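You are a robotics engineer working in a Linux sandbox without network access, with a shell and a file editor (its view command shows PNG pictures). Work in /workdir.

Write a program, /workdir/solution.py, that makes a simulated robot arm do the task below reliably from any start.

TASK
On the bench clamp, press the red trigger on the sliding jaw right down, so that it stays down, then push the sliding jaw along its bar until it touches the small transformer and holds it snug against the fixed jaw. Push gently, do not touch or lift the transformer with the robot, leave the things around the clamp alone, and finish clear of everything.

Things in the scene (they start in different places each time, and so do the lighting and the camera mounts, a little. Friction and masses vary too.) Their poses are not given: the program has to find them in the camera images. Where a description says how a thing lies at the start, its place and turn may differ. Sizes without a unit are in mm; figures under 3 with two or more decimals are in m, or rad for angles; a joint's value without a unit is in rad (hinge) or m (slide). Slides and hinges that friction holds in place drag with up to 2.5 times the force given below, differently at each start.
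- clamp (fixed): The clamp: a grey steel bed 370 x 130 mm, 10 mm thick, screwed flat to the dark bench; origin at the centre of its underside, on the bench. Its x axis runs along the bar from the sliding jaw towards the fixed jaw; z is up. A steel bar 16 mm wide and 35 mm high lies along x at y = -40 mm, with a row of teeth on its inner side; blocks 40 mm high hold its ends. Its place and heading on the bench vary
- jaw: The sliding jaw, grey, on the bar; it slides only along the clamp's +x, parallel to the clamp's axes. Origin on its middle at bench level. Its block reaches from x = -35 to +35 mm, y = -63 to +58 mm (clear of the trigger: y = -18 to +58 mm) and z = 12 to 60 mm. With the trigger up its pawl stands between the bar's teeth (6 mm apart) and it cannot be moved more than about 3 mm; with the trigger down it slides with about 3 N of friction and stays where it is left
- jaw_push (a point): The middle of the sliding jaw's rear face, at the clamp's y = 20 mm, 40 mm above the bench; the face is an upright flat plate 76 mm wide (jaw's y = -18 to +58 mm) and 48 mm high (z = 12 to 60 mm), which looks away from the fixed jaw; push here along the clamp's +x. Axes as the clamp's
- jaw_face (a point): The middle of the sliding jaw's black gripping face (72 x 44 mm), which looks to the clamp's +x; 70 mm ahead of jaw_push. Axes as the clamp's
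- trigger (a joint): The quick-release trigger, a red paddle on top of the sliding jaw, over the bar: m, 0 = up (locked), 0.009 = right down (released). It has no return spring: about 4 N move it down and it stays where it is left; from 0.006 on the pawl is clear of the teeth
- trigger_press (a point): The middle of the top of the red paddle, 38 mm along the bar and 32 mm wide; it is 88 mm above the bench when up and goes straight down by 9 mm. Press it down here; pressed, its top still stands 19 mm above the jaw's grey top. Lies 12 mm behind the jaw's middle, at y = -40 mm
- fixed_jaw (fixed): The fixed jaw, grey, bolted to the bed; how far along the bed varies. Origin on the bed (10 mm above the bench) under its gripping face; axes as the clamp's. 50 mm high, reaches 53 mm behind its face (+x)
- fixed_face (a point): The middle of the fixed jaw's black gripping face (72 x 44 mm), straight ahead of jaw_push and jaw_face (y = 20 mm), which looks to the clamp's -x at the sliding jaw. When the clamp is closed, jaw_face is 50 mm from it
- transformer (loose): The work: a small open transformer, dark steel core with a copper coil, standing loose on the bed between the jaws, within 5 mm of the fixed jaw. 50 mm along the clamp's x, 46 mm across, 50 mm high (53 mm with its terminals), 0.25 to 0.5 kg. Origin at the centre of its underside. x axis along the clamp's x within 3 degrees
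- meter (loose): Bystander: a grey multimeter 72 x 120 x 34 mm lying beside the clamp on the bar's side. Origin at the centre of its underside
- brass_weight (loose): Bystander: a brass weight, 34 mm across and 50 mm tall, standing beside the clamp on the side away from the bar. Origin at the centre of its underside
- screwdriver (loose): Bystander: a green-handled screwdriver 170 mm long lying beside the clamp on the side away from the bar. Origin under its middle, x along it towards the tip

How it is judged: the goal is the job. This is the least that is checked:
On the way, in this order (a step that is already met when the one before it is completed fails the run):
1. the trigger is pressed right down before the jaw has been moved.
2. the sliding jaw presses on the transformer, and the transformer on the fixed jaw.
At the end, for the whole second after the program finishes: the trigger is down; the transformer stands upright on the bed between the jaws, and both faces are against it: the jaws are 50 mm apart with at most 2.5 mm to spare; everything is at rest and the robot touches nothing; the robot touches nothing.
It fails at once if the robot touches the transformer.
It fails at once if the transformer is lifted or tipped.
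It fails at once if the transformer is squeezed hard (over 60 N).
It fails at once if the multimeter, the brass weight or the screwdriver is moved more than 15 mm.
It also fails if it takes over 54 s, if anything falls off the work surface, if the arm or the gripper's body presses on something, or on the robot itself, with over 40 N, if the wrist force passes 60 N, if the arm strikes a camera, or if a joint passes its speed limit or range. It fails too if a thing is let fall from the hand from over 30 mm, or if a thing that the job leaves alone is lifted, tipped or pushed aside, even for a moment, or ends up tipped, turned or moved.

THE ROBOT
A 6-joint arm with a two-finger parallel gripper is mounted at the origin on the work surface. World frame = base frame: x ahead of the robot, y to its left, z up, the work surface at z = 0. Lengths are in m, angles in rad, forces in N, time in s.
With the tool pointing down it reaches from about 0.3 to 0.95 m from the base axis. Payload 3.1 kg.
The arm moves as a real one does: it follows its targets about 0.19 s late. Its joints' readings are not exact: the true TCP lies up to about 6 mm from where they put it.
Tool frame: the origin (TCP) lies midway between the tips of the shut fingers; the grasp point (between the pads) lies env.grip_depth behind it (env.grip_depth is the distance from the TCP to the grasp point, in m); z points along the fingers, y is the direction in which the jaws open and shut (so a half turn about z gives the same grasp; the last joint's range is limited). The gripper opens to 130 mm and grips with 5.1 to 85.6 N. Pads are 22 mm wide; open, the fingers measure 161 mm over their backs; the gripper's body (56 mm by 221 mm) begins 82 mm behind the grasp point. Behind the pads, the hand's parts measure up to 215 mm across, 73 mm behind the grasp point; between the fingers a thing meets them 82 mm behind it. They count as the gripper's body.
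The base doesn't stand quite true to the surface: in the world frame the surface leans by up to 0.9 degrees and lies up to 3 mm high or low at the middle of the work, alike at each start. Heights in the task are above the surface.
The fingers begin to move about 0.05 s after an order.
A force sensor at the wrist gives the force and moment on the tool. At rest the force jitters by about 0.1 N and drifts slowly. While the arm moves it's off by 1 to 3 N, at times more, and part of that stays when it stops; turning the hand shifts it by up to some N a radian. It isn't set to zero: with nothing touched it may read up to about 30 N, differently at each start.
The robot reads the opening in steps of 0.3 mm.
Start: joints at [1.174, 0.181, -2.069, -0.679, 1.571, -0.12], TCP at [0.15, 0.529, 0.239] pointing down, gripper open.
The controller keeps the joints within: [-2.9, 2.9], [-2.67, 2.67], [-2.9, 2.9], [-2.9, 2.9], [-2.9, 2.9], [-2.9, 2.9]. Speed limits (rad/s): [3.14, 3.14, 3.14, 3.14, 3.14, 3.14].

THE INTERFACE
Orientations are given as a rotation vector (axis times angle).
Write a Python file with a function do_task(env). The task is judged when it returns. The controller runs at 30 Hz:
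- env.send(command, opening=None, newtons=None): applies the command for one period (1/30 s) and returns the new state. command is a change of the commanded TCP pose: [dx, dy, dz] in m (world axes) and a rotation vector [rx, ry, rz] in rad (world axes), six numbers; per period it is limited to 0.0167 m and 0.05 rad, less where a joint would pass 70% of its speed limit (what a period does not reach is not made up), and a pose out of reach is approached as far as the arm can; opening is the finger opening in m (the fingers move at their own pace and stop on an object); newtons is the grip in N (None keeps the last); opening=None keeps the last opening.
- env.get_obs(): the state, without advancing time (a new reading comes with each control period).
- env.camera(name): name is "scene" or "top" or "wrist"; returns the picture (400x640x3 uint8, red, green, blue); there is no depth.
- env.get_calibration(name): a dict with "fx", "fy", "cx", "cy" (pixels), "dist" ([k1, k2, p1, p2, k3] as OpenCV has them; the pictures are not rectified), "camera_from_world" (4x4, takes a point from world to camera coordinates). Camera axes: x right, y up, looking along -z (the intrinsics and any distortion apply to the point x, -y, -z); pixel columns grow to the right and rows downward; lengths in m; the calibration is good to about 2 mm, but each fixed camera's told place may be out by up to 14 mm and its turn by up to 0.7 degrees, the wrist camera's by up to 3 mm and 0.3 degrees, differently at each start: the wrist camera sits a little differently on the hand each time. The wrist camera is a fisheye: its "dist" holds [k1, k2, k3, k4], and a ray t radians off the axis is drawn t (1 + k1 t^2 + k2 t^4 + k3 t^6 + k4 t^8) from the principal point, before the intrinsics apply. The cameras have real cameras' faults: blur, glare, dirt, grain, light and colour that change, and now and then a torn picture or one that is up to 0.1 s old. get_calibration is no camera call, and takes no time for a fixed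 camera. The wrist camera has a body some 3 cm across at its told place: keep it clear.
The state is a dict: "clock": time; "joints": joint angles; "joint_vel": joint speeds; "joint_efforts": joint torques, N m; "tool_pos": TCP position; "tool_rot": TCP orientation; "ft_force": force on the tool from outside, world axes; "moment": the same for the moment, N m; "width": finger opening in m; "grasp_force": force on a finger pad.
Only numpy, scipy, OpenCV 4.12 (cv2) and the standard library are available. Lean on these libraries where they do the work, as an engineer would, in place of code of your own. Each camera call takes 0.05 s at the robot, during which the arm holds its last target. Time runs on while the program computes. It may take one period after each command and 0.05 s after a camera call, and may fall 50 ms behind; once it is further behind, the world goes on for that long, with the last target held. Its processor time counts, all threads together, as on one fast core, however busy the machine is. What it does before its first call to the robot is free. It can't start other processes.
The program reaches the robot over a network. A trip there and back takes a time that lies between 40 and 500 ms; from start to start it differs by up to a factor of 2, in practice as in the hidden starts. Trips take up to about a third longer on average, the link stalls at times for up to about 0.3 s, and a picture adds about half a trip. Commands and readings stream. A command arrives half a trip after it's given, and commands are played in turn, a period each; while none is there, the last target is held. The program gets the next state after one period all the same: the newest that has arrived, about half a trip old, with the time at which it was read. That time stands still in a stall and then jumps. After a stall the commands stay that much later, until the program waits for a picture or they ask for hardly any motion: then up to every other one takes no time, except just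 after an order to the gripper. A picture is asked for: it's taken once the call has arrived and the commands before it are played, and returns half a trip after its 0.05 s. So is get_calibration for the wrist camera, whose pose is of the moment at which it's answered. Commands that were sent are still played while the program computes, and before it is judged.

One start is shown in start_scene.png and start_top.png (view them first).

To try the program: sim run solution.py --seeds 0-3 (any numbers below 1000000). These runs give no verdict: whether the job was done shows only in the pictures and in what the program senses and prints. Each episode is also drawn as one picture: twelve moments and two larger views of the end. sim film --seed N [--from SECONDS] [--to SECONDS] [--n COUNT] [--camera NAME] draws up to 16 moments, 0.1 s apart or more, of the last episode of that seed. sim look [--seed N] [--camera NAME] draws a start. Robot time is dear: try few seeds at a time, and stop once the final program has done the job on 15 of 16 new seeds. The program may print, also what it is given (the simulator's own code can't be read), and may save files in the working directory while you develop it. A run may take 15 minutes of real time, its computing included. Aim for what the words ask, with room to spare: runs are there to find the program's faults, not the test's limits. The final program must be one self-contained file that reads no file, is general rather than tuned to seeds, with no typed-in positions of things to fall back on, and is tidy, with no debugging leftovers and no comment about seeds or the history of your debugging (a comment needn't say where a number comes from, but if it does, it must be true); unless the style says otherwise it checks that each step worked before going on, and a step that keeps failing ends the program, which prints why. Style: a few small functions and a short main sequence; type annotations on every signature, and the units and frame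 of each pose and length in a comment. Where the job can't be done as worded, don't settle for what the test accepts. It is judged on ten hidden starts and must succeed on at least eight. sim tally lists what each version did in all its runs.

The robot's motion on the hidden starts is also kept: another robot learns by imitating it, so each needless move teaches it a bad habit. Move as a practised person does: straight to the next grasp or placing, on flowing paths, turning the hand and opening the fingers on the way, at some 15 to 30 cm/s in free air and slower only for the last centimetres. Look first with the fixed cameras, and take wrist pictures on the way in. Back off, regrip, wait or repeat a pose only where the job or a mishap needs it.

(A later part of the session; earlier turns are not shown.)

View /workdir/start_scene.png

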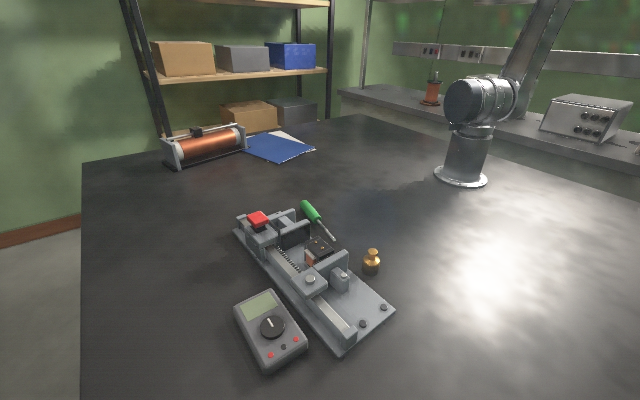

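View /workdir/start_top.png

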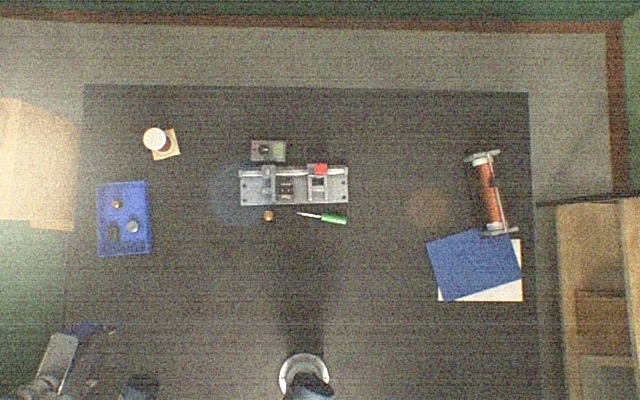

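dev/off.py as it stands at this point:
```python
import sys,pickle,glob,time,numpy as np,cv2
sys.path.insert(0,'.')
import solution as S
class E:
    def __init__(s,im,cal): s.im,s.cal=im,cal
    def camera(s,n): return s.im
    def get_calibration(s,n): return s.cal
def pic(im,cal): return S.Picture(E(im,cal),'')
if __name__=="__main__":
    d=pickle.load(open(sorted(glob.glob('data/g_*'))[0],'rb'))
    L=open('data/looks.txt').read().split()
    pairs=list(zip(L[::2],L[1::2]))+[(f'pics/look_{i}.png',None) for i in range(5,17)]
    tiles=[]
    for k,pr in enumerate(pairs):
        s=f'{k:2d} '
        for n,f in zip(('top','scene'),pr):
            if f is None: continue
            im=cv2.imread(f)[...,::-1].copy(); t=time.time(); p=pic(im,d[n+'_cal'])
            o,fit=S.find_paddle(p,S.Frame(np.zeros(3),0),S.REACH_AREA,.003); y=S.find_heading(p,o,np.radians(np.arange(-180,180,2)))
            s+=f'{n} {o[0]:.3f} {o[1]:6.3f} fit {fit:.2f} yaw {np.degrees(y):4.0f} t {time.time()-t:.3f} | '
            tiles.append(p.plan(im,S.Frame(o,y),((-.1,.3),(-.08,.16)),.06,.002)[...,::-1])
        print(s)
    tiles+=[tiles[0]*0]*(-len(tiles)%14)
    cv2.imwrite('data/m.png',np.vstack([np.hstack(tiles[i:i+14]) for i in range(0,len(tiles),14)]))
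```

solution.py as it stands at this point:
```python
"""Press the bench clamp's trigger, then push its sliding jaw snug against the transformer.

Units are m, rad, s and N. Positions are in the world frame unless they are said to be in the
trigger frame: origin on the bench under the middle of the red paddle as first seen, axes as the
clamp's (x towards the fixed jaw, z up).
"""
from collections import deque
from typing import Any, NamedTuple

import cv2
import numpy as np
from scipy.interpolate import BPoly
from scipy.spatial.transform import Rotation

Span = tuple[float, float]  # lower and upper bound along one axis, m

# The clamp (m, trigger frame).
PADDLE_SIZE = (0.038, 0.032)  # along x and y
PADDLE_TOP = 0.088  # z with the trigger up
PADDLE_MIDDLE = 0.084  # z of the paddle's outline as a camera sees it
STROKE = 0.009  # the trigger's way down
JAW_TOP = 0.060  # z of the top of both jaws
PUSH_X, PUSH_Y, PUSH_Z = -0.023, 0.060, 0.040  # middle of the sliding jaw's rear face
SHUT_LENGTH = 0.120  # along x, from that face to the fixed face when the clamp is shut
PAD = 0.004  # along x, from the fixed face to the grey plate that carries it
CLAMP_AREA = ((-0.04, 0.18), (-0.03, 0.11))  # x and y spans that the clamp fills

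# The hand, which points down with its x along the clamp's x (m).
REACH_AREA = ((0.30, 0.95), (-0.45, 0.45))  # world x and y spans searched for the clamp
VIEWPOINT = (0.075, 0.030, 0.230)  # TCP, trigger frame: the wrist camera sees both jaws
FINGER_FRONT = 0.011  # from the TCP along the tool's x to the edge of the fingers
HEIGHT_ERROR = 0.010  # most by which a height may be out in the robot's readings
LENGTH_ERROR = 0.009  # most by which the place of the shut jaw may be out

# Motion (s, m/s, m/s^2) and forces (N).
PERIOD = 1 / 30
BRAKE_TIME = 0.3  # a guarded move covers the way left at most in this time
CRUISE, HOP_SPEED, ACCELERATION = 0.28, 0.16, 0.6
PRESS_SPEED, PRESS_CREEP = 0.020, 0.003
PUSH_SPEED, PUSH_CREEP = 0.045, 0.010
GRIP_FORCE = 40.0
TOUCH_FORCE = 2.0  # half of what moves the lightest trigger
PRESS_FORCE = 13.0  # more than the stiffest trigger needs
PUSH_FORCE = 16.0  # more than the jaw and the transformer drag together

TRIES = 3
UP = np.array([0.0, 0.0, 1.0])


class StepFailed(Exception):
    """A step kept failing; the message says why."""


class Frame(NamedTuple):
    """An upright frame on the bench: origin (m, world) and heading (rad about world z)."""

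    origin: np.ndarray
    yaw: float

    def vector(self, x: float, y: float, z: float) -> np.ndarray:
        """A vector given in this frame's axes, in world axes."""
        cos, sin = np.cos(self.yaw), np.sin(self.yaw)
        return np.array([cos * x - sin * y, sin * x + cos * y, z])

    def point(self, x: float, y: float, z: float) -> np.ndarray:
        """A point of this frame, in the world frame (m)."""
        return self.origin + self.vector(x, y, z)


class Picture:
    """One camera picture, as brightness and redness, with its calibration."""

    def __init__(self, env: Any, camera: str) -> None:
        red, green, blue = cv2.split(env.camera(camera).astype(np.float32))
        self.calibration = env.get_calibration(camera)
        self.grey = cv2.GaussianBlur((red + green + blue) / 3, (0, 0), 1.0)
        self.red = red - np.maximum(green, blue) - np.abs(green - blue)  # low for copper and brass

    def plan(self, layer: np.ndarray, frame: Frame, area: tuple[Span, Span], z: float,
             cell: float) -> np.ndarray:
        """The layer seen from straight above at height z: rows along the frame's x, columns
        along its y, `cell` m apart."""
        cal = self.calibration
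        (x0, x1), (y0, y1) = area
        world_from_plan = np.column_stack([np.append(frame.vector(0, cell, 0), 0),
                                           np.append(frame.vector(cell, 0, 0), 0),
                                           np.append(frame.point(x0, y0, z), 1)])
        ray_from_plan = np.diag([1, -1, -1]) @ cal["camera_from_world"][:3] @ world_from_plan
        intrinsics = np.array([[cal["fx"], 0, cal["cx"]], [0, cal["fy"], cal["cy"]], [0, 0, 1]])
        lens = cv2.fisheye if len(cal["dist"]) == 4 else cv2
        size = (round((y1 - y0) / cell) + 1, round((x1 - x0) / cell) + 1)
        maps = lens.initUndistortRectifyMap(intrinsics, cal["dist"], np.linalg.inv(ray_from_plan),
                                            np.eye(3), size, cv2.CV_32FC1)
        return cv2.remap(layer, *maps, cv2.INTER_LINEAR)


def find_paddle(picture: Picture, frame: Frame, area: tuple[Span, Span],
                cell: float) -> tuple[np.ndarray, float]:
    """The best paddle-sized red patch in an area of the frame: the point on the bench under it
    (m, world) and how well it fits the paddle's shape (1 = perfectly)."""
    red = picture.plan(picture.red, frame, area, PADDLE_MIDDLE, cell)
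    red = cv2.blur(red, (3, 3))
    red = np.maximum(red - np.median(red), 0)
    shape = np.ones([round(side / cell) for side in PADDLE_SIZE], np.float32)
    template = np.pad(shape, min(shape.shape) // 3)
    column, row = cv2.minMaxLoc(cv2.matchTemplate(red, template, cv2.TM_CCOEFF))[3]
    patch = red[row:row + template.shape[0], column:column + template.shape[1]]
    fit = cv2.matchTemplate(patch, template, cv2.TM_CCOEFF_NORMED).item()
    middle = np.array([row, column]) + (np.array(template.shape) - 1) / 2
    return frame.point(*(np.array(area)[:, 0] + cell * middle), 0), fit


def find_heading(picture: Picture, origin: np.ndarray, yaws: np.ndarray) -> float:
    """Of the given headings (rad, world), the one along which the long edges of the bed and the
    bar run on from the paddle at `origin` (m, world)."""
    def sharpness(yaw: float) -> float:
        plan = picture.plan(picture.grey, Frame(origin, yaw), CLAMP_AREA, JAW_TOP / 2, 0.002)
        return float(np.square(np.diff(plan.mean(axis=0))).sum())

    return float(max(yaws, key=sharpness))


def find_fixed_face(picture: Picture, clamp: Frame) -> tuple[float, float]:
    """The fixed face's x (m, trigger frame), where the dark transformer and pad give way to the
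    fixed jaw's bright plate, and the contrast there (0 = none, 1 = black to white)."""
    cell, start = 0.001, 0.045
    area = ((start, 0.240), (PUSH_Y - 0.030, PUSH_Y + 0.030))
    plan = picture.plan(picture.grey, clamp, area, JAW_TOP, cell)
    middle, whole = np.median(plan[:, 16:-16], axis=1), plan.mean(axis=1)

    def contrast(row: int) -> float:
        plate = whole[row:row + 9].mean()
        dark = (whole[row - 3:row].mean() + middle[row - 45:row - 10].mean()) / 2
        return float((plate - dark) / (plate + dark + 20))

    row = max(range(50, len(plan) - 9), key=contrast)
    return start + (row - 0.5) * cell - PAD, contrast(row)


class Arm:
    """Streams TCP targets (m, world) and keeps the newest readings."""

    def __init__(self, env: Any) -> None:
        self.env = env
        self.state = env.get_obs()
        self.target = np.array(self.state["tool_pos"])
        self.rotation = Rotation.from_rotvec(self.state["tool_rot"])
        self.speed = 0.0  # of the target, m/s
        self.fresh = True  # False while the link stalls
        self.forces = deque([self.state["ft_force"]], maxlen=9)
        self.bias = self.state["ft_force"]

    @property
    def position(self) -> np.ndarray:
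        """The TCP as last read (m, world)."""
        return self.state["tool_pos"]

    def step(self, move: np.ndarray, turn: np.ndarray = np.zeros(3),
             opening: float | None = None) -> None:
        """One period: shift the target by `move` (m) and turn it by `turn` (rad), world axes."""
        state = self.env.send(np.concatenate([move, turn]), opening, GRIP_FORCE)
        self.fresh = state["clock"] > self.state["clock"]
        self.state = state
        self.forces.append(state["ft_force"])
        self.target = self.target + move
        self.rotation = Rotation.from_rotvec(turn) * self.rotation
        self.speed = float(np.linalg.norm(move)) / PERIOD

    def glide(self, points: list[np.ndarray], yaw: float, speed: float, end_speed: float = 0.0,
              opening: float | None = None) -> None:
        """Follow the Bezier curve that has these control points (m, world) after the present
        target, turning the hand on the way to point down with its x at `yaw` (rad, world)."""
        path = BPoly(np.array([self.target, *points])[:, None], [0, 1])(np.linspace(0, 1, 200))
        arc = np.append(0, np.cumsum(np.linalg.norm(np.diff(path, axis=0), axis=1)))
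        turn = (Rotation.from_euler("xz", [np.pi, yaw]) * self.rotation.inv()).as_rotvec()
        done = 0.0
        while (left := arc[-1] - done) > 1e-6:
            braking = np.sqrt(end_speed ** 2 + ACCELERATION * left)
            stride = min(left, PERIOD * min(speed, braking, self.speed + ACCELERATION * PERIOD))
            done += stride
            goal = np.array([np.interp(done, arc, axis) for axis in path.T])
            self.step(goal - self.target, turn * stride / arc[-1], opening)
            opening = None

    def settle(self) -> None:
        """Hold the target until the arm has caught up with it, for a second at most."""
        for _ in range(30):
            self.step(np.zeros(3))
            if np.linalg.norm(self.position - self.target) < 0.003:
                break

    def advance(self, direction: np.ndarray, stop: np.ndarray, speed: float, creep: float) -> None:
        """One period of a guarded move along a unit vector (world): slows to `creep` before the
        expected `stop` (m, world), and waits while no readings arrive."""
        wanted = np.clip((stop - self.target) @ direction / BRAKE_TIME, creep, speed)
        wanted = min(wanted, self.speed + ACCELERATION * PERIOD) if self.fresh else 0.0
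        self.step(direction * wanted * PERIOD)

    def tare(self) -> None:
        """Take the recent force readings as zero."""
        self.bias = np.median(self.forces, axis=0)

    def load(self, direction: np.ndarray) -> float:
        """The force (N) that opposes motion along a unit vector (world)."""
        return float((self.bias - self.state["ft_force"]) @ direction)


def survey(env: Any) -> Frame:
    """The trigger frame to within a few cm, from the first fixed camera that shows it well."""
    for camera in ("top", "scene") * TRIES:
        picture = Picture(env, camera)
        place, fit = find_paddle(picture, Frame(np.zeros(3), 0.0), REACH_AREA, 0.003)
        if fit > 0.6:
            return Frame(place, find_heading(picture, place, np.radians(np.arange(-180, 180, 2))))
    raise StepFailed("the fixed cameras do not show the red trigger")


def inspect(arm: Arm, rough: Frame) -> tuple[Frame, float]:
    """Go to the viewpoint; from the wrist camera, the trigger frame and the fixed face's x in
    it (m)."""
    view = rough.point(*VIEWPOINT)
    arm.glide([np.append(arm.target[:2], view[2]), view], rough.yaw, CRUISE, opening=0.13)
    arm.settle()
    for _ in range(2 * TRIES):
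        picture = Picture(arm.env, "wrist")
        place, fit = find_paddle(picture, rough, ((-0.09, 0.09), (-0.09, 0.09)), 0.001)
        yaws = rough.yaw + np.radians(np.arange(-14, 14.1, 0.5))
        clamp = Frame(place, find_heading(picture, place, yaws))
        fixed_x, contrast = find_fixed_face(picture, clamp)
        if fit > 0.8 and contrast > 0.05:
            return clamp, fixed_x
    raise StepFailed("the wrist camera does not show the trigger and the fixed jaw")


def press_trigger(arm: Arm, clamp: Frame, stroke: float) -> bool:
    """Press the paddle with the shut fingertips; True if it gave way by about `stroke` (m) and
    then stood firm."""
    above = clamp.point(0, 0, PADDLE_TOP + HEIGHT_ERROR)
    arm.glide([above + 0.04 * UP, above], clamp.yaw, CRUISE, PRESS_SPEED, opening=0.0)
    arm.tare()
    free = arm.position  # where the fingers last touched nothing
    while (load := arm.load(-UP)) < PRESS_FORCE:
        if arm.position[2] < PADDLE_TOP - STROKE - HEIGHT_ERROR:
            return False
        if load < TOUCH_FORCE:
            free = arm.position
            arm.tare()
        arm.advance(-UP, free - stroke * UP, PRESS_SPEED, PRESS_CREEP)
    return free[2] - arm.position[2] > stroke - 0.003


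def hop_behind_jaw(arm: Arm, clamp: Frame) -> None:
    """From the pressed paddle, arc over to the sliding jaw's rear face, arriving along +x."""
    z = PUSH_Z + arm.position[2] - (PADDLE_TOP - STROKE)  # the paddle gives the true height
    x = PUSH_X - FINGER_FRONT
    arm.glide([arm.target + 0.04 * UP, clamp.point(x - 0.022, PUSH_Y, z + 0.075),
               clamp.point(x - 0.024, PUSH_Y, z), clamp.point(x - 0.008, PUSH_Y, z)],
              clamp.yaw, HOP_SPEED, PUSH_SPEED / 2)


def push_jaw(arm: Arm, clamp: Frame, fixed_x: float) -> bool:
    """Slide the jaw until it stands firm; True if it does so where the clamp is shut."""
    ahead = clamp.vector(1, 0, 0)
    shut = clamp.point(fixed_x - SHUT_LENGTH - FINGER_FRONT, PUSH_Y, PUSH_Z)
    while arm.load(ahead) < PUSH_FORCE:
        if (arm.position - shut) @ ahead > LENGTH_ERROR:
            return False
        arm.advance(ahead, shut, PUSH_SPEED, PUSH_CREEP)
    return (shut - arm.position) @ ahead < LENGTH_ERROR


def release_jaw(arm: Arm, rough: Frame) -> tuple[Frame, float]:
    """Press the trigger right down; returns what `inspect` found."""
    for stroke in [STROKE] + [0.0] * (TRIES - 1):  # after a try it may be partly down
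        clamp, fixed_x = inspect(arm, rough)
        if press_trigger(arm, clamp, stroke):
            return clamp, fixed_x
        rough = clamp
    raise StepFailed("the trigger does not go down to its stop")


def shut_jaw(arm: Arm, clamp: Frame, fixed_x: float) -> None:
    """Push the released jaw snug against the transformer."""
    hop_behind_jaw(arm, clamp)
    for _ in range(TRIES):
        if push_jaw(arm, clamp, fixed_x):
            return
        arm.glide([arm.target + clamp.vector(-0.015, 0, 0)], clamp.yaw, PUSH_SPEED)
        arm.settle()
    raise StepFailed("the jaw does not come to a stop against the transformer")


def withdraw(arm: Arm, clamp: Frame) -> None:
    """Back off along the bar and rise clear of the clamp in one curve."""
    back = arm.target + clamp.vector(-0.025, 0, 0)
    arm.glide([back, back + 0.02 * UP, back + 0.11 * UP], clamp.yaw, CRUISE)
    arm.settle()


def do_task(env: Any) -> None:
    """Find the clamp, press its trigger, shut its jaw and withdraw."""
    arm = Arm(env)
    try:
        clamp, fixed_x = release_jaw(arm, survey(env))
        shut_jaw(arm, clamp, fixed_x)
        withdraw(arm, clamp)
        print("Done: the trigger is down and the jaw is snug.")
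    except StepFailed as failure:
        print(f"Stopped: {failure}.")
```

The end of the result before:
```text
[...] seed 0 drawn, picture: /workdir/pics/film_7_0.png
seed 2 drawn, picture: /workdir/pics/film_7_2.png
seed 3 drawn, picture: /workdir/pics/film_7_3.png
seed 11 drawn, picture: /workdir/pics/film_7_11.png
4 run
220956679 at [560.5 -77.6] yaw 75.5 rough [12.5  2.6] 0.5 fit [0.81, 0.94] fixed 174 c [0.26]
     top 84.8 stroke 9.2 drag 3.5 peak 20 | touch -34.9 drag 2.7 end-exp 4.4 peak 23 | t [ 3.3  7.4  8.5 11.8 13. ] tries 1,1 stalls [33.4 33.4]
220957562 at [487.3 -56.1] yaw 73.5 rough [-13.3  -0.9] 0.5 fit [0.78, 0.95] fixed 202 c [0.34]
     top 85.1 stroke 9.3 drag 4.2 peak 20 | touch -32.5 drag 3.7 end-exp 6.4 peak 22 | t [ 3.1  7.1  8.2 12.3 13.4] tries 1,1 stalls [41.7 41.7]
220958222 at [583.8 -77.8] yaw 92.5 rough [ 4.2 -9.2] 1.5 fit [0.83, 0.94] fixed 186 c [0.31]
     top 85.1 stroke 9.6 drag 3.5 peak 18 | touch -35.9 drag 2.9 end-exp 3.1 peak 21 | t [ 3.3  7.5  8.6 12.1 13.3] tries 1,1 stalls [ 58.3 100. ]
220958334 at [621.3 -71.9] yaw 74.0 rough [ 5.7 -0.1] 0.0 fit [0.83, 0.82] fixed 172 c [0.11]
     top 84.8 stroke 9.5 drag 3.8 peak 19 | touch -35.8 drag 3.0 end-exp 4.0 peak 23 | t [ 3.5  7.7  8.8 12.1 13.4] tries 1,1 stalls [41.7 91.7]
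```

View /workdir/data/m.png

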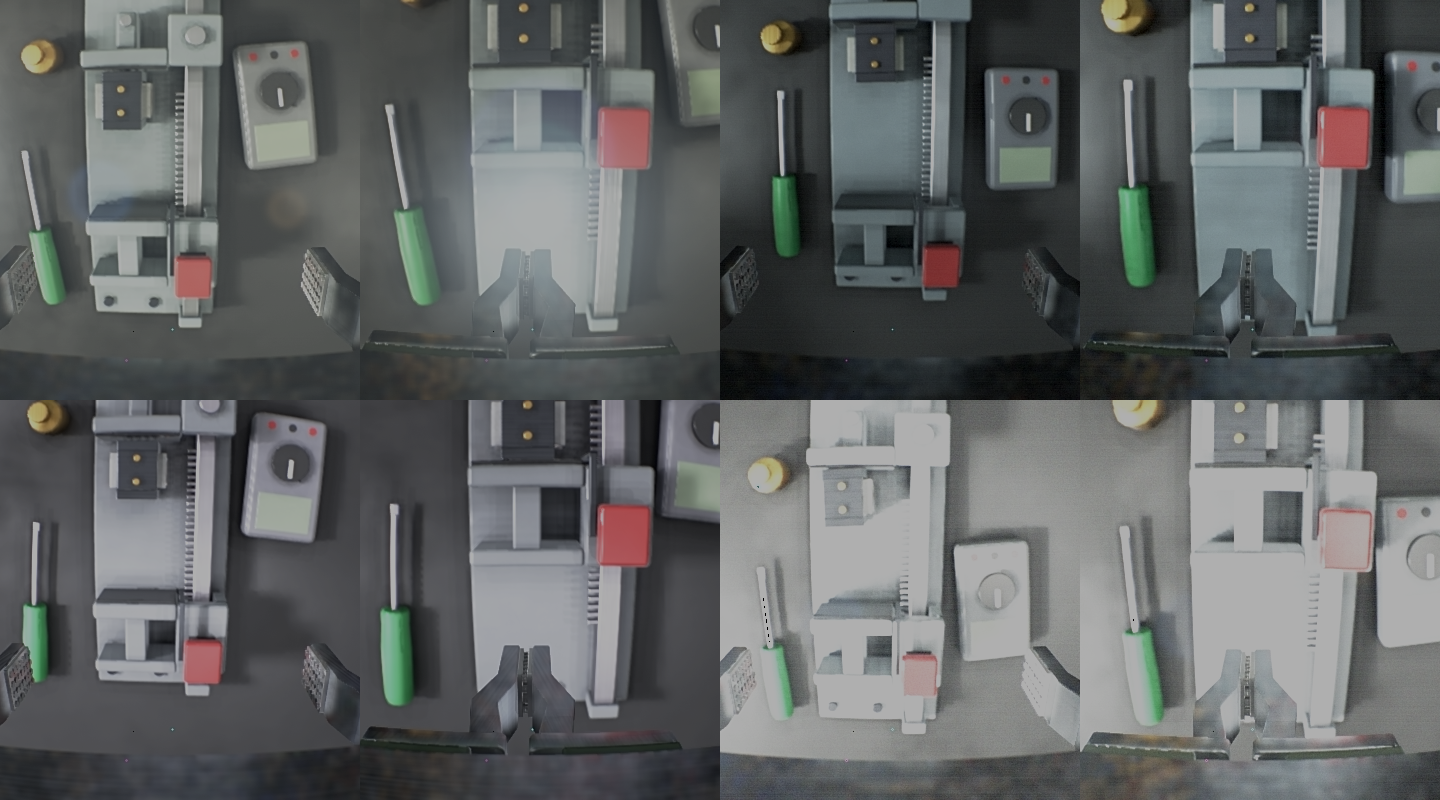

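```bash
cd /workdir; python3 - <<'E'
import pickle,cv2,numpy as np,sys
sys.path[:0]=['.','dev']
import solution as S
from off import pic
np.set_printoptions(precision=1,suppress=True,linewidth=200)
L=pickle.load(open('data/r_220958222.pkl','rb')); st=L['steps']
f0=st[90][1]['ft_force']
for i in range(80,len(st),3):
    p,o,t=st[i]; print(i,t[:5],round(o['clock'],2),o['tool_pos']*1000,round(np.linalg.norm(p-st[i-1][0])*30000),(o['tool_pos']-p)*1000,o['ft_force']-f0,round(o['width'],3))
log,views=pickle.load(open('data/e_220450403.pkl','rb'))
out=[]
for k in (4,-1):
    n,im,cal,o=views[k]; p=pic(im,cal)
    r=p.plan(im,S.Frame(np.array([.531,.002,-.004]),np.radians(95)),((-.04,.2),(0,.12)),.06,.00025)
    r=cv2.convertScaleAbs(r,alpha=1.6)
    for x in range(0,960,20): cv2.line(r,(0,x),(12 if x%40 else 30,x),(255,255,0))
    out.append(r[...,::-1])
cv2.imwrite('data/m.png',np.hstack(out))
E
```

View /workdir/data/m.png

```text
80 inspe 2.79 [516.9  32.  231.6] 125 [-22.8  28.6   1.6] [ 1.2 -1.2  0.4] 0.13
83 inspe 2.89 [527.1  17.9 231.6] 94 [-18.8  22.9   1.6] [ 0.3 -0.3 -0.3] 0.13
86 inspe 2.99 [535.7   6.5 231.5] 62 [-14.6  17.3   1.5] [ 0.7 -0.4  0.3] 0.13
89 inspe 3.09 [542.6  -2.1 231.2] 28 [-10.   11.9   1.2] [-0.5 -0.7  0. ] 0.13
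92 inspe 3.19 [547.6  -8.1 230.9] 0 [-5.3  6.1  0.9] [ 0.5 -0.4 -0.2] 0.13
95 inspe 3.29 [550.4 -11.5 230.7] 0 [-2.4  2.7  0.7] [ 0.7 -0.6  0.1] 0.13
98 press 3.55 [552.1 -13.2 230.6] 40 [-1.3  2.2  2.1] [ 0.4 -0.1  0.6] 0.13
101 press 3.65 [552.2 -13.4 230.3] 100 [-3.3  6.4  8.3] [ 0.5 -0.2  0.8] 0.118
104 press 3.75 [553.  -14.6 228.4] 160 [-6.1 12.6 17.6] [0.1 0.8 0.6] 0.09
107 press 3.85 [556.7 -17.4 224.1] 220 [-7.6 20.2 29.6] [0.2 0.1 1.5] 0.061
110 press 3.95 [560.  -23.3 213.3] 235 [-10.1  26.3  38.9] [0.6 0.5 1.2] 0.031
113 press 4.05 [564.7 -33.  198.2] 204 [-10.2  26.4  42.1] [ 0.3 -0.3  1.6] 0.005
116 press 4.15 [569.7 -44.4 180. ] 174 [-8.9 22.6 40.3] [ 1.4 -0.1 -0.3] 0.001
119 press 4.25 [574.  -56.8 161.9] 143 [-7.2 15.6 36.2] [ 0.5 -5.3  0.2] 0.001
122 press 4.35 [577.7 -64.6 145.2] 111 [-5.1 11.1 31.2] [ 0.7 -0.9 -0.4] 0.001
125 press 4.44 [580.3 -70.1 131.8] 80 [-3.3  7.2 26.5] [ 0.4 -0.3  0.5] 0.001
128 press 4.55 [582.3 -74.5 118.4] 47 [-1.6  3.3 19. ] [0.8 0.4 0.3] 0.001
131 press 4.65 [583.1 -76.5 109. ] 3 [-0.7  1.3 11.1] [0.7 0.  0.1] 0.001
134 press 4.75 [583.2 -77.1 102.6] 8 [-0.6  0.7  5.2] [ 0.9 -0.1 -0.3] 0.001
137 press 4.85 [583.4 -77.1  99.9] 17 [-0.4  0.6  3.9] [ 0.4  0.5 -0.1] 0.001
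140 press 4.95 [583.6 -77.2  98.6] 16 [-0.3  0.6  4.3] [-0.  -0.   0.5] 0.001
143 press 5.05 [583.5 -77.2  97.1] 15 [-0.3  0.6  4.3] [ 0.8 -0.2  0.1] 0.001
146 press 5.15 [583.4 -77.1  95.4] 16 [-0.4  0.6  4.2] [ 0.8 -0.1  0.2] 0.001
149 press 5.25 [583.4 -77.1  93.8] 16 [-0.5  0.6  4.2] [ 0.7 -0.2  0.3] 0.001
152 press 5.35 [583.3 -77.1  92.1] 16 [-0.5  0.6  4.2] [1.1 0.1 0.3] 0.001
155 press 5.45 [583.3 -77.1  90.5] 16 [-0.5  0.6  4.1] [ 1.  -0.1  0.7] 0.001
158 press 5.55 [583.3 -77.1  88.9] 16 [-0.6  0.6  4.1] [ 1.1 -0.3  0.1] 0.001
161 press 5.64 [583.3 -77.1  87.4] 16 [-0.6  0.7  4.3] [ 0.9 -0.4  0.3] 0.001
164 press 5.75 [583.3 -77.1  85.7] 16 [-0.6  0.6  4.1] [1.  0.1 0.8] 0.001
167 press 5.85 [583.4 -77.2  84.3] 14 [-0.5  0.6  4.3] [-1.9  0.2  4. ] 0.001
170 press 5.95 [583.4 -77.2  82.7] 10 [-0.5  0.6  3.9] [-1.4 -0.1  3.8] 0.001
173 press 6.05 [583.4 -77.2  81.2] 7 [-0.5  0.6  3.2] [-1.6 -0.1  4.1] 0.001
176 press 6.15 [583.3 -77.2  79.9] 5 [-0.5  0.6  2.5] [-1.5 -0.   3.7] 0.001
179 press 6.25 [583.3 -77.2  79. ] 4 [-0.5  0.6  1.9] [-1.6 -0.4  4.2] 0.001
182 press 6.35 [583.3 -77.2  78.3] 3 [-0.5  0.6  1.5] [-1.2  0.   3.7] 0.001
185 press 6.45 [583.3 -77.2  77.8] 3 [-0.5  0.6  1.4] [-1.3 -0.5  4.1] 0.001
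188 press 6.55 [583.3 -77.2  77.4] 3 [-0.5  0.6  1.3] [-1.3 -0.5  3.8] 0.001
191 press 6.65 [583.3 -77.2  77.1] 3 [-0.5  0.6  1.3] [-1.  -0.3  4.2] 0.001
194 press 6.75 [583.3 -77.2  76.8] 3 [-0.5  0.6  1.2] [-1.  -0.4  4.2] 0.001
197 press 6.85 [583.3 -77.2  76.5] 3 [-0.5  0.6  1.2] [-1.4 -0.7  3.9] 0.001
200 press 6.95 [583.3 -77.2  76.2] 3 [-0.5  0.6  1.2] [-1.4 -0.7  3.8] 0.001
203 press 7.04 [583.3 -77.2  75.9] 3 [-0.5  0.6  1.3] [-1.2 -1.3  4. ] 0.001
206 press 7.15 [583.3 -77.2  75.7] 3 [-0.5  0.6  1.4] [-2.5 -0.9  6.3] 0.001
209 press 7.25 [583.4 -77.2  75.7] 3 [-0.4  0.6  1.6] [-4.2 -0.7  9.1] 0.001
212 press 7.32 [583.4 -77.2  75.6] 3 [-0.4  0.5  1.9] [-5.8 -0.3 10.7] 0.001
215 hop_b 7.45 [583.5 -77.2  75.6] 20 [-0.4  0.5  1.2] [-8.   0.2 14.3] 0.001
218 hop_b 7.55 [583.5 -77.3  75.6] 80 [ 0.3  1.2 -4.8] [-8.9  0.3 15.3] 0.001
221 hop_b 7.65 [583.5 -77.3  75.6] 139 [  4.7   5.7 -14.7] [-8.8  0.  15.5] 0.001
224 hop_b 7.75 [582.1 -76.4  76.4] 160 [ 13.4  16.8 -20.3] [ 0.1  0.4 -1.7] 0.001
227 hop_b 7.85 [580.6 -76.2  83.8] 160 [ 23.   28.4 -12. ] [1.4 0.5 0.6] 0.001
230 hop_b 7.95 [574.4 -84.   91.9] 160 [27.1 30.8  2.6] [0.7 0.7 1.7] 0.001
233 hop_b 8.05 [563.9 -94.9  94.4] 160 [25.3 28.1 15.6] [ 0.8 -0.4  1. ] 0.001
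236 hop_b 8.15 [ 553.2 -107.2   91.7] 153 [21.1 21.1 26.3] [ 1.  -0.1  0.1] 0.001
239 hop_b 8.25 [ 544.  -118.7   85.7] 122 [15.7 11.2 32.8] [ 0.1 -0.   1. ] 0.001
242 hop_b 8.35 [ 536.1 -125.6   74.8] 90 [ 9.6  3.  31.7] [ 1.  -0.5  0.9] 0.001
245 hop_b 8.45 [ 530.5 -129.4   62.7] 58 [ 4.6 -4.4 25.2] [ 0.3 -0.7  0.3] 0.001
248 hop_b 8.55 [ 527.  -130.1   51.8] 2 [ 1.3 -7.7 15.2] [ 0.9 -0.7 -0.3] 0.001
251 push_ 8.65 [ 525.1 -128.9   43.9] 45 [ -0.5 -10.2   7.3] [ 0.7 -0.5  0.2] 0.001
254 push_ 8.75 [ 524.7 -125.4   39.9] 45 [ -0.7 -11.2   3.3] [ 0.4 -0.1 -0.3] 0.001
257 push_ 8.85 [ 524.7 -120.8   38.4] 45 [ -0.4 -11.2   1.8] [ 0.5 -0.3  0.1] 0.001
260 push_ 8.94 [ 524.8 -116.2   37.8] 45 [ -0.2 -11.    1.2] [ 1.1 -0.3  0.1] 0.001
263 push_ 9.05 [ 524.7 -111.7   37.7] 45 [ -0.1 -11.    1.1] [-0.9 -2.5  1.7] 0.001
266 push_ 9.15 [ 524.6 -107.    37.4] 45 [ -0.  -10.8   0.9] [-0.4 -3.7  2.9] 0.001
269 push_ 9.25 [ 524.4 -102.1   37.2] 45 [  0.  -10.4   0.6] [-0.6 -3.3  3.4] 0.001
272 push_ 9.34 [524.2 -97.6  36.9] 45 [  0.  -10.4   0.3] [-0.4 -3.5  3.2] 0.001
275 push_ 9.45 [524.  -92.5  36.6] 45 [ 0.  -9.7  0. ] [ 0.3 -3.7  3.7] 0.001
278 push_ 9.55 [523.8 -87.8  36.4] 45 [-0.1 -9.6 -0.2] [ 1.4 -3.6  2.8] 0.001
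281 push_ 9.65 [523.5 -83.2  36.4] 45 [-0.1 -9.4 -0.2] [ 2.7 -3.4 -0.3] 0.001
284 push_ 9.75 [523.2 -78.6  36.4] 45 [-0.3 -9.4 -0.2] [ 3.7 -3.2 -1. ] 0.001
287 push_ 9.85 [522.8 -74.1  36.5] 45 [-0.4 -9.4 -0.1] [ 2.9 -3.5 -1.6] 0.001
290 push_ 9.95 [522.5 -69.6  36.6] 45 [-0.5 -9.4 -0. ] [ 2.5 -3.4 -1.7] 0.001
293 push_ 10.05 [522.3 -65.2  36.6] 45 [-0.6 -9.4  0. ] [ 1.9 -2.8 -2.8] 0.001
296 push_ 10.15 [522.  -60.7  36.7] 45 [-0.6 -9.5  0.1] [ 1.3 -3.4 -2.7] 0.001
299 push_ 10.25 [521.8 -56.3  36.7] 45 [-0.6 -9.5  0.1] [ 0.8 -3.8 -2.9] 0.001
302 push_ 10.35 [521.6 -51.8  36.7] 45 [-0.6 -9.5  0.1] [-0.1 -3.5 -2.8] 0.001
305 push_ 10.45 [521.4 -47.3  36.8] 45 [-0.6 -9.5  0.2] [-0.9 -3.4 -2.5] 0.001
308 push_ 10.55 [521.3 -42.8  36.8] 34 [-0.6 -8.9  0.2] [-0.8 -3.1 -2.1] 0.001
311 push_ 10.65 [521.2 -38.4  36.9] 24 [-0.6 -7.1  0.3] [-1.8 -3.2 -2.6] 0.001
314 push_ 10.75 [521.2 -34.5  37. ] 17 [-0.5 -5.2  0.4] [-0.9 -3.  -1.9] 0.001
317 push_ 10.85 [521.2 -31.5  37.1] 12 [-0.4 -3.5  0.5] [-0.9 -2.7 -1.4] 0.001
320 push_ 10.95 [521.1 -29.4  37.1] 10 [-0.4 -2.3  0.5] [-1.3 -2.6 -1.4] 0.001
323 push_ 11.04 [521.1 -27.9  37.1] 10 [-0.4 -1.9  0.6] [-1.3 -3.  -1. ] 0.001
326 push_ 11.15 [521.  -26.6  37.1] 10 [-0.4 -1.6  0.5] [-1.  -3.3 -1.1] 0.001
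329 push_ 11.25 [521.  -25.8  37.1] 10 [-0.4 -1.7  0.5] [-1.6 -3.7 -1.1] 0.001
332 push_ 11.35 [520.9 -24.8  37.1] 10 [-0.5 -1.7  0.5] [-1.5 -3.7 -1.1] 0.001
335 push_ 11.45 [520.9 -23.7  37.1] 10 [-0.5 -1.7  0.5] [-1.9 -3.6 -0.7] 0.001
338 push_ 11.54 [520.8 -22.8  37.1] 10 [-0.5 -1.7  0.5] [-1.4 -3.9 -1.4] 0.001
341 push_ 11.65 [520.8 -21.9  37.1] 10 [-0.5 -1.9  0.5] [-0.9 -6.3 -2.4] 0.001
344 push_ 11.75 [520.8 -21.9  37.1] 10 [-0.4 -2.8  0.5] [-0.4 -9.2 -4. ] 0.001
347 push_ 11.85 [520.8 -21.9  37.2] 10 [-0.4 -3.8  0.6] [  0.4 -11.5  -5.2] 0.001
350 push_ 11.95 [520.7 -21.9  37.2] 10 [-0.4 -4.8  0.6] [  1.3 -13.9  -6.6] 0.001
353 push_ 12.05 [520.7 -21.9  37.2] 10 [-0.4 -5.8  0.6] [  1.5 -16.5  -7.6] 0.001
356 withd 12.15 [520.7 -21.9  37.2] 70 [-0.6 -0.8  0.3] [  2.1 -19.   -8.4] 0.001
359 withd 12.25 [520.7 -21.8  37.2] 129 [-1.   9.  -4.2] [  2.5 -19.3  -8.8] 0.001
362 withd 12.35 [520.8 -21.9  37.7] 188 [ -1.3  15.7 -18.9] [ 0.  -4.7 -5.2] 0.001
365 withd 12.45 [520.6 -24.2  42.5] 213 [ -1.5  15.9 -35.5] [ 0.8  0.1 -1.6] 0.001
368 withd 12.55 [520.7 -31.6  54.8] 182 [ -1.4   9.2 -42.5] [ 0.7 -1.9 -0.4] 0.001
371 withd 12.65 [521.5 -35.2  72.7] 151 [ -0.7   5.7 -40.7] [ 0.8 -1.1  0.5] 0.001
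374 withd 12.75 [521.9 -36.9  91.3] 120 [ -0.2   4.1 -35.2] [ 1.1 -0.9  0.3] 0.001
377 withd 12.85 [522.  -37.5 108. ] 89 [ -0.2   3.5 -28.4] [ 0.5 -0.6 -0.1] 0.001
380 withd 12.95 [521.9 -37.7 121.9] 57 [ -0.3   3.3 -21.2] [1.7 0.3 0.6] 0.001
383 withd 13.05 [521.8 -37.8 132.9] 22 [ -0.4   3.2 -13.7] [ 0.8 -0.1  0.6] 0.001
386 withd 13.15 [521.7 -37.9 140.4] 0 [-0.5  3.1 -6.2] [ 1.2 -0.2  0.5] 0.001
389 withd 13.25 [521.6 -38.5 144.4] 0 [-0.6  2.6 -2.2] [ 0.4 -0.4  0.4] 0.001
```

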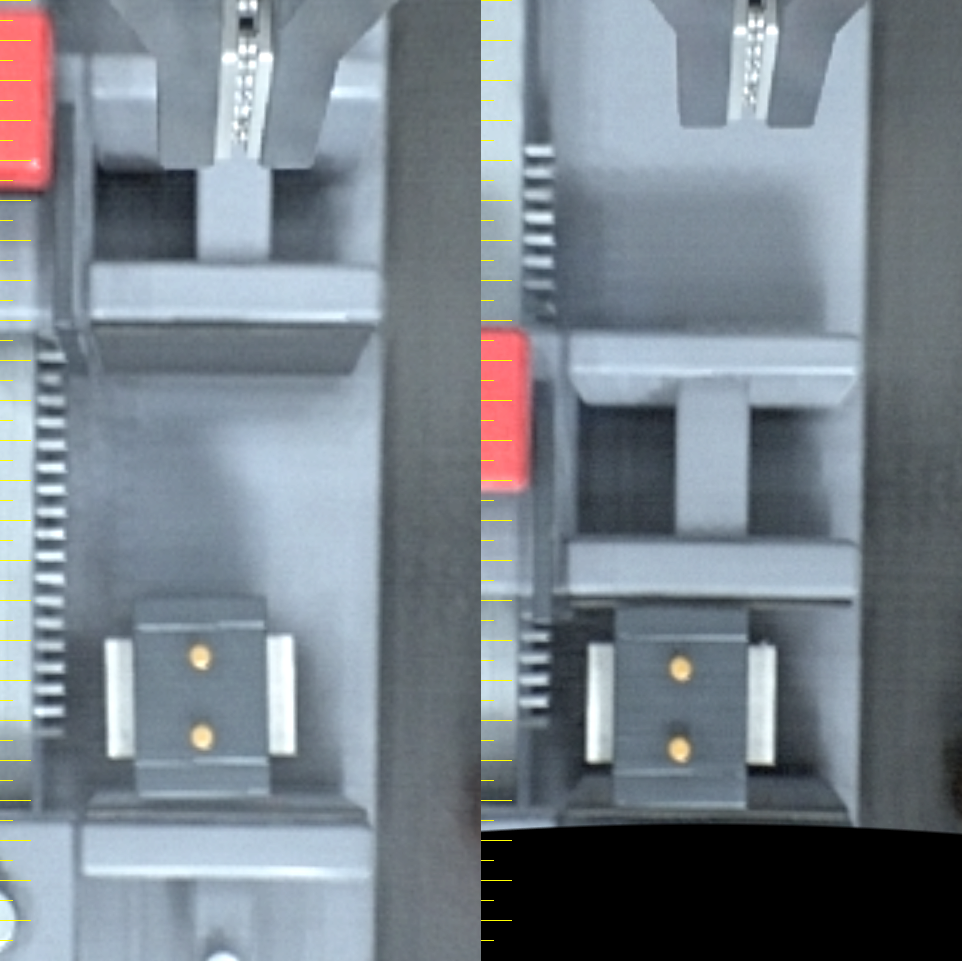

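```bash
cd /workdir; python3 - <<'E'
s=open('solution.py').read()
def rep(a,b):
    global s
    assert s.count(a)==1,a
    s=s.replace(a,b)
rep("PAD = 0.004 ","PAD = 0.003 ")
rep("(0.075, 0.030, 0.230)","(0.100, 0.030, 0.245)")
rep("FINGER_FRONT = 0.011","FINGER_FRONT = 0.010")
rep("LENGTH_ERROR = 0.009","LENGTH_ERROR = 0.010")
rep("""BRAKE_TIME = 0.3  # a guarded move covers the way left at most in this time
CRUISE, HOP_SPEED, ACCELERATION = 0.28, 0.16, 0.6
PRESS_SPEED, PRESS_CREEP = 0.020, 0.003
PUSH_SPEED, PUSH_CREEP = 0.045, 0.010
""","""CRUISE, HOP_SPEED = 0.28, 0.16
PRESS_SPEED, PRESS_CREEP = 0.018, 0.0035  # the arm lags, and is stiff against a stop below it
PUSH_SPEED, PUSH_CREEP = 0.045, 0.012
ACCELERATION, BRAKING, GUARDED_BRAKING = 0.6, 0.35, 0.06
""")
rep("TOUCH_FORCE = 2.0  # half of what moves the lightest trigger","TOUCH_FORCE = 1.6  # well below what moves the trigger")
rep("PRESS_FORCE = 13.0","PRESS_FORCE = 14.0")
rep("PUSH_FORCE = 16.0","PUSH_FORCE = 15.0")
rep("UP = np.array([0.0, 0.0, 1.0])","UP = np.array([0.0, 0.0, 1.0])\nSTILL = np.zeros(3)")
rep("turn: np.ndarray = np.zeros(3),\n             opening: float | None = None)","turn: np.ndarray = STILL,\n             opening: float | None = None)")
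rep("self.step(np.zeros(3))","self.step(STILL)")
rep("end_speed ** 2 + ACCELERATION * left","end_speed ** 2 + 2 * BRAKING * left")
rep("            opening = None\n","            opening = None\n        self.speed = end_speed\n")
rep("""        wanted = np.clip((stop - self.target) @ direction / BRAKE_TIME, creep, speed)
""","""        left = max((stop - self.target) @ direction, 0.0)
        wanted = min(speed, np.sqrt(creep ** 2 + 2 * GUARDED_BRAKING * left))
""")
rep('''(world)."""
        return float((self.bias - self.state["ft_force"]) @ direction)''','''(world), free of spikes."""
        return float((self.bias - np.median(list(self.forces)[-3:], axis=0)) @ direction)''')
rep("""    view = rough.point(*VIEWPOINT)
    arm.glide([np.append(arm.target[:2], view[2]), view], rough.yaw, CRUISE, opening=0.13)
""","""    arm.glide([rough.point(*VIEWPOINT)], rough.yaw, CRUISE, opening=0.13)
""")
rep("fit > 0.8 and","fit > 0.65 and")
rep("        rough = clamp\n","        arm.glide([arm.target + 0.04 * UP], clamp.yaw, HOP_SPEED)\n        rough = clamp\n")
rep("""    back = arm.target + clamp.vector(-0.025, 0, 0)
    arm.glide([back, back + 0.02 * UP, back + 0.11 * UP], clamp.yaw, CRUISE)""","""    back = arm.target + clamp.vector(-0.025, 0, 0)
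    arm.glide([back, back + 0.02 * UP, arm.target + 0.14 * UP], clamp.yaw, CRUISE)""")
rep("(start, 0.240)","(start, 0.250)")
open('solution.py','w').write(s)
E
(cat solution.py; cat <<'E'
import pickle,time
def do_task(env):
    arm=Arm(env); r=survey(env); inspect(arm,r); cal=env.get_calibration("wrist")
    pickle.dump((tuple(r),cal,[env.camera("wrist") for _ in range(60)]),open("/workdir/data/b_%d.pkl"%(time.time()*1000%1e9),"wb"))
E
) > dev/burst.py; sim run dev/burst.py --seeds 0,9 | grep seed
cat > dev/anb.py <<'E'
import sys,pickle,glob,numpy as np,cv2
sys.path[:0]=['.','dev']
import solution as S
from off import pic
np.set_printoptions(precision=2,suppress=True,linewidth=200)
out=[]
for f in glob.glob('data/b_*'):
    r,cal,ims=pickle.load(open(f,'rb')); r=S.Frame(*r); R=[]
    for im in ims:
        p=pic(im,cal); o,fit=S.find_paddle(p,r,((-.09,.09),(-.09,.09)),.001); y=S.find_heading(p,o,r.yaw+np.radians(np.arange(-14,14.1,.5)))
        R.append([*o[:2]*1000,fit,np.degrees(y),*np.array(S.find_fixed_face(p,S.Frame(o,y)))*[1000,1]])
    R=np.array(R); print(np.median(R,0),R.min(0),R.max(0),sep='\n')
    med=np.median(ims,0); d=[np.abs(cv2.blur(i-med,(7,7))).mean() for i in ims]
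    k=np.argsort(d)[::-1][:3]; print(np.sort(d)[::-1][:8],R[k]); out.append(np.hstack([ims[i][...,::-1] for i in k]))
cv2.imwrite('data/m.png',np.vstack(out))
E
python3 dev/anb.py
```

View /workdir/data/m.png

```text
seed 0: ran (11.65 s)
seed 9: ran (11.3 s, 0.06 s of it while the program computed)
seed 0 drawn, picture: /workdir/pics/film_9_0.png
seed 9 drawn, picture: /workdir/pics/film_9_9.png
[516.35 -46.1    0.94  89.   147.5    0.25]
[516.35 -46.1    0.93  89.   146.5    0.21]
[516.38 -45.1    0.94  89.   147.5    0.26]
[19.28 13.84 13.41 12.49 11.51 10.91  9.93  9.02] [[516.38 -45.1    0.93  89.   146.5    0.21]
 [516.38 -45.1    0.94  89.   146.5    0.22]
 [516.35 -46.1    0.94  89.   147.5    0.26]]
[620.61 -70.69   0.81  74.5  173.5    0.09]
[620.06 -72.61   0.6   74.   172.5    0.04]
[620.89 -69.73   0.9   74.5  174.5    0.18]
[20.09 16.09 13.5  12.67 12.32 10.87  9.74  9.39] [[620.06 -72.61   0.9   74.   174.5    0.18]
 [620.61 -70.69   0.6   74.5  172.5    0.04]
 [620.89 -69.73   0.65  74.5  172.5    0.04]]
```

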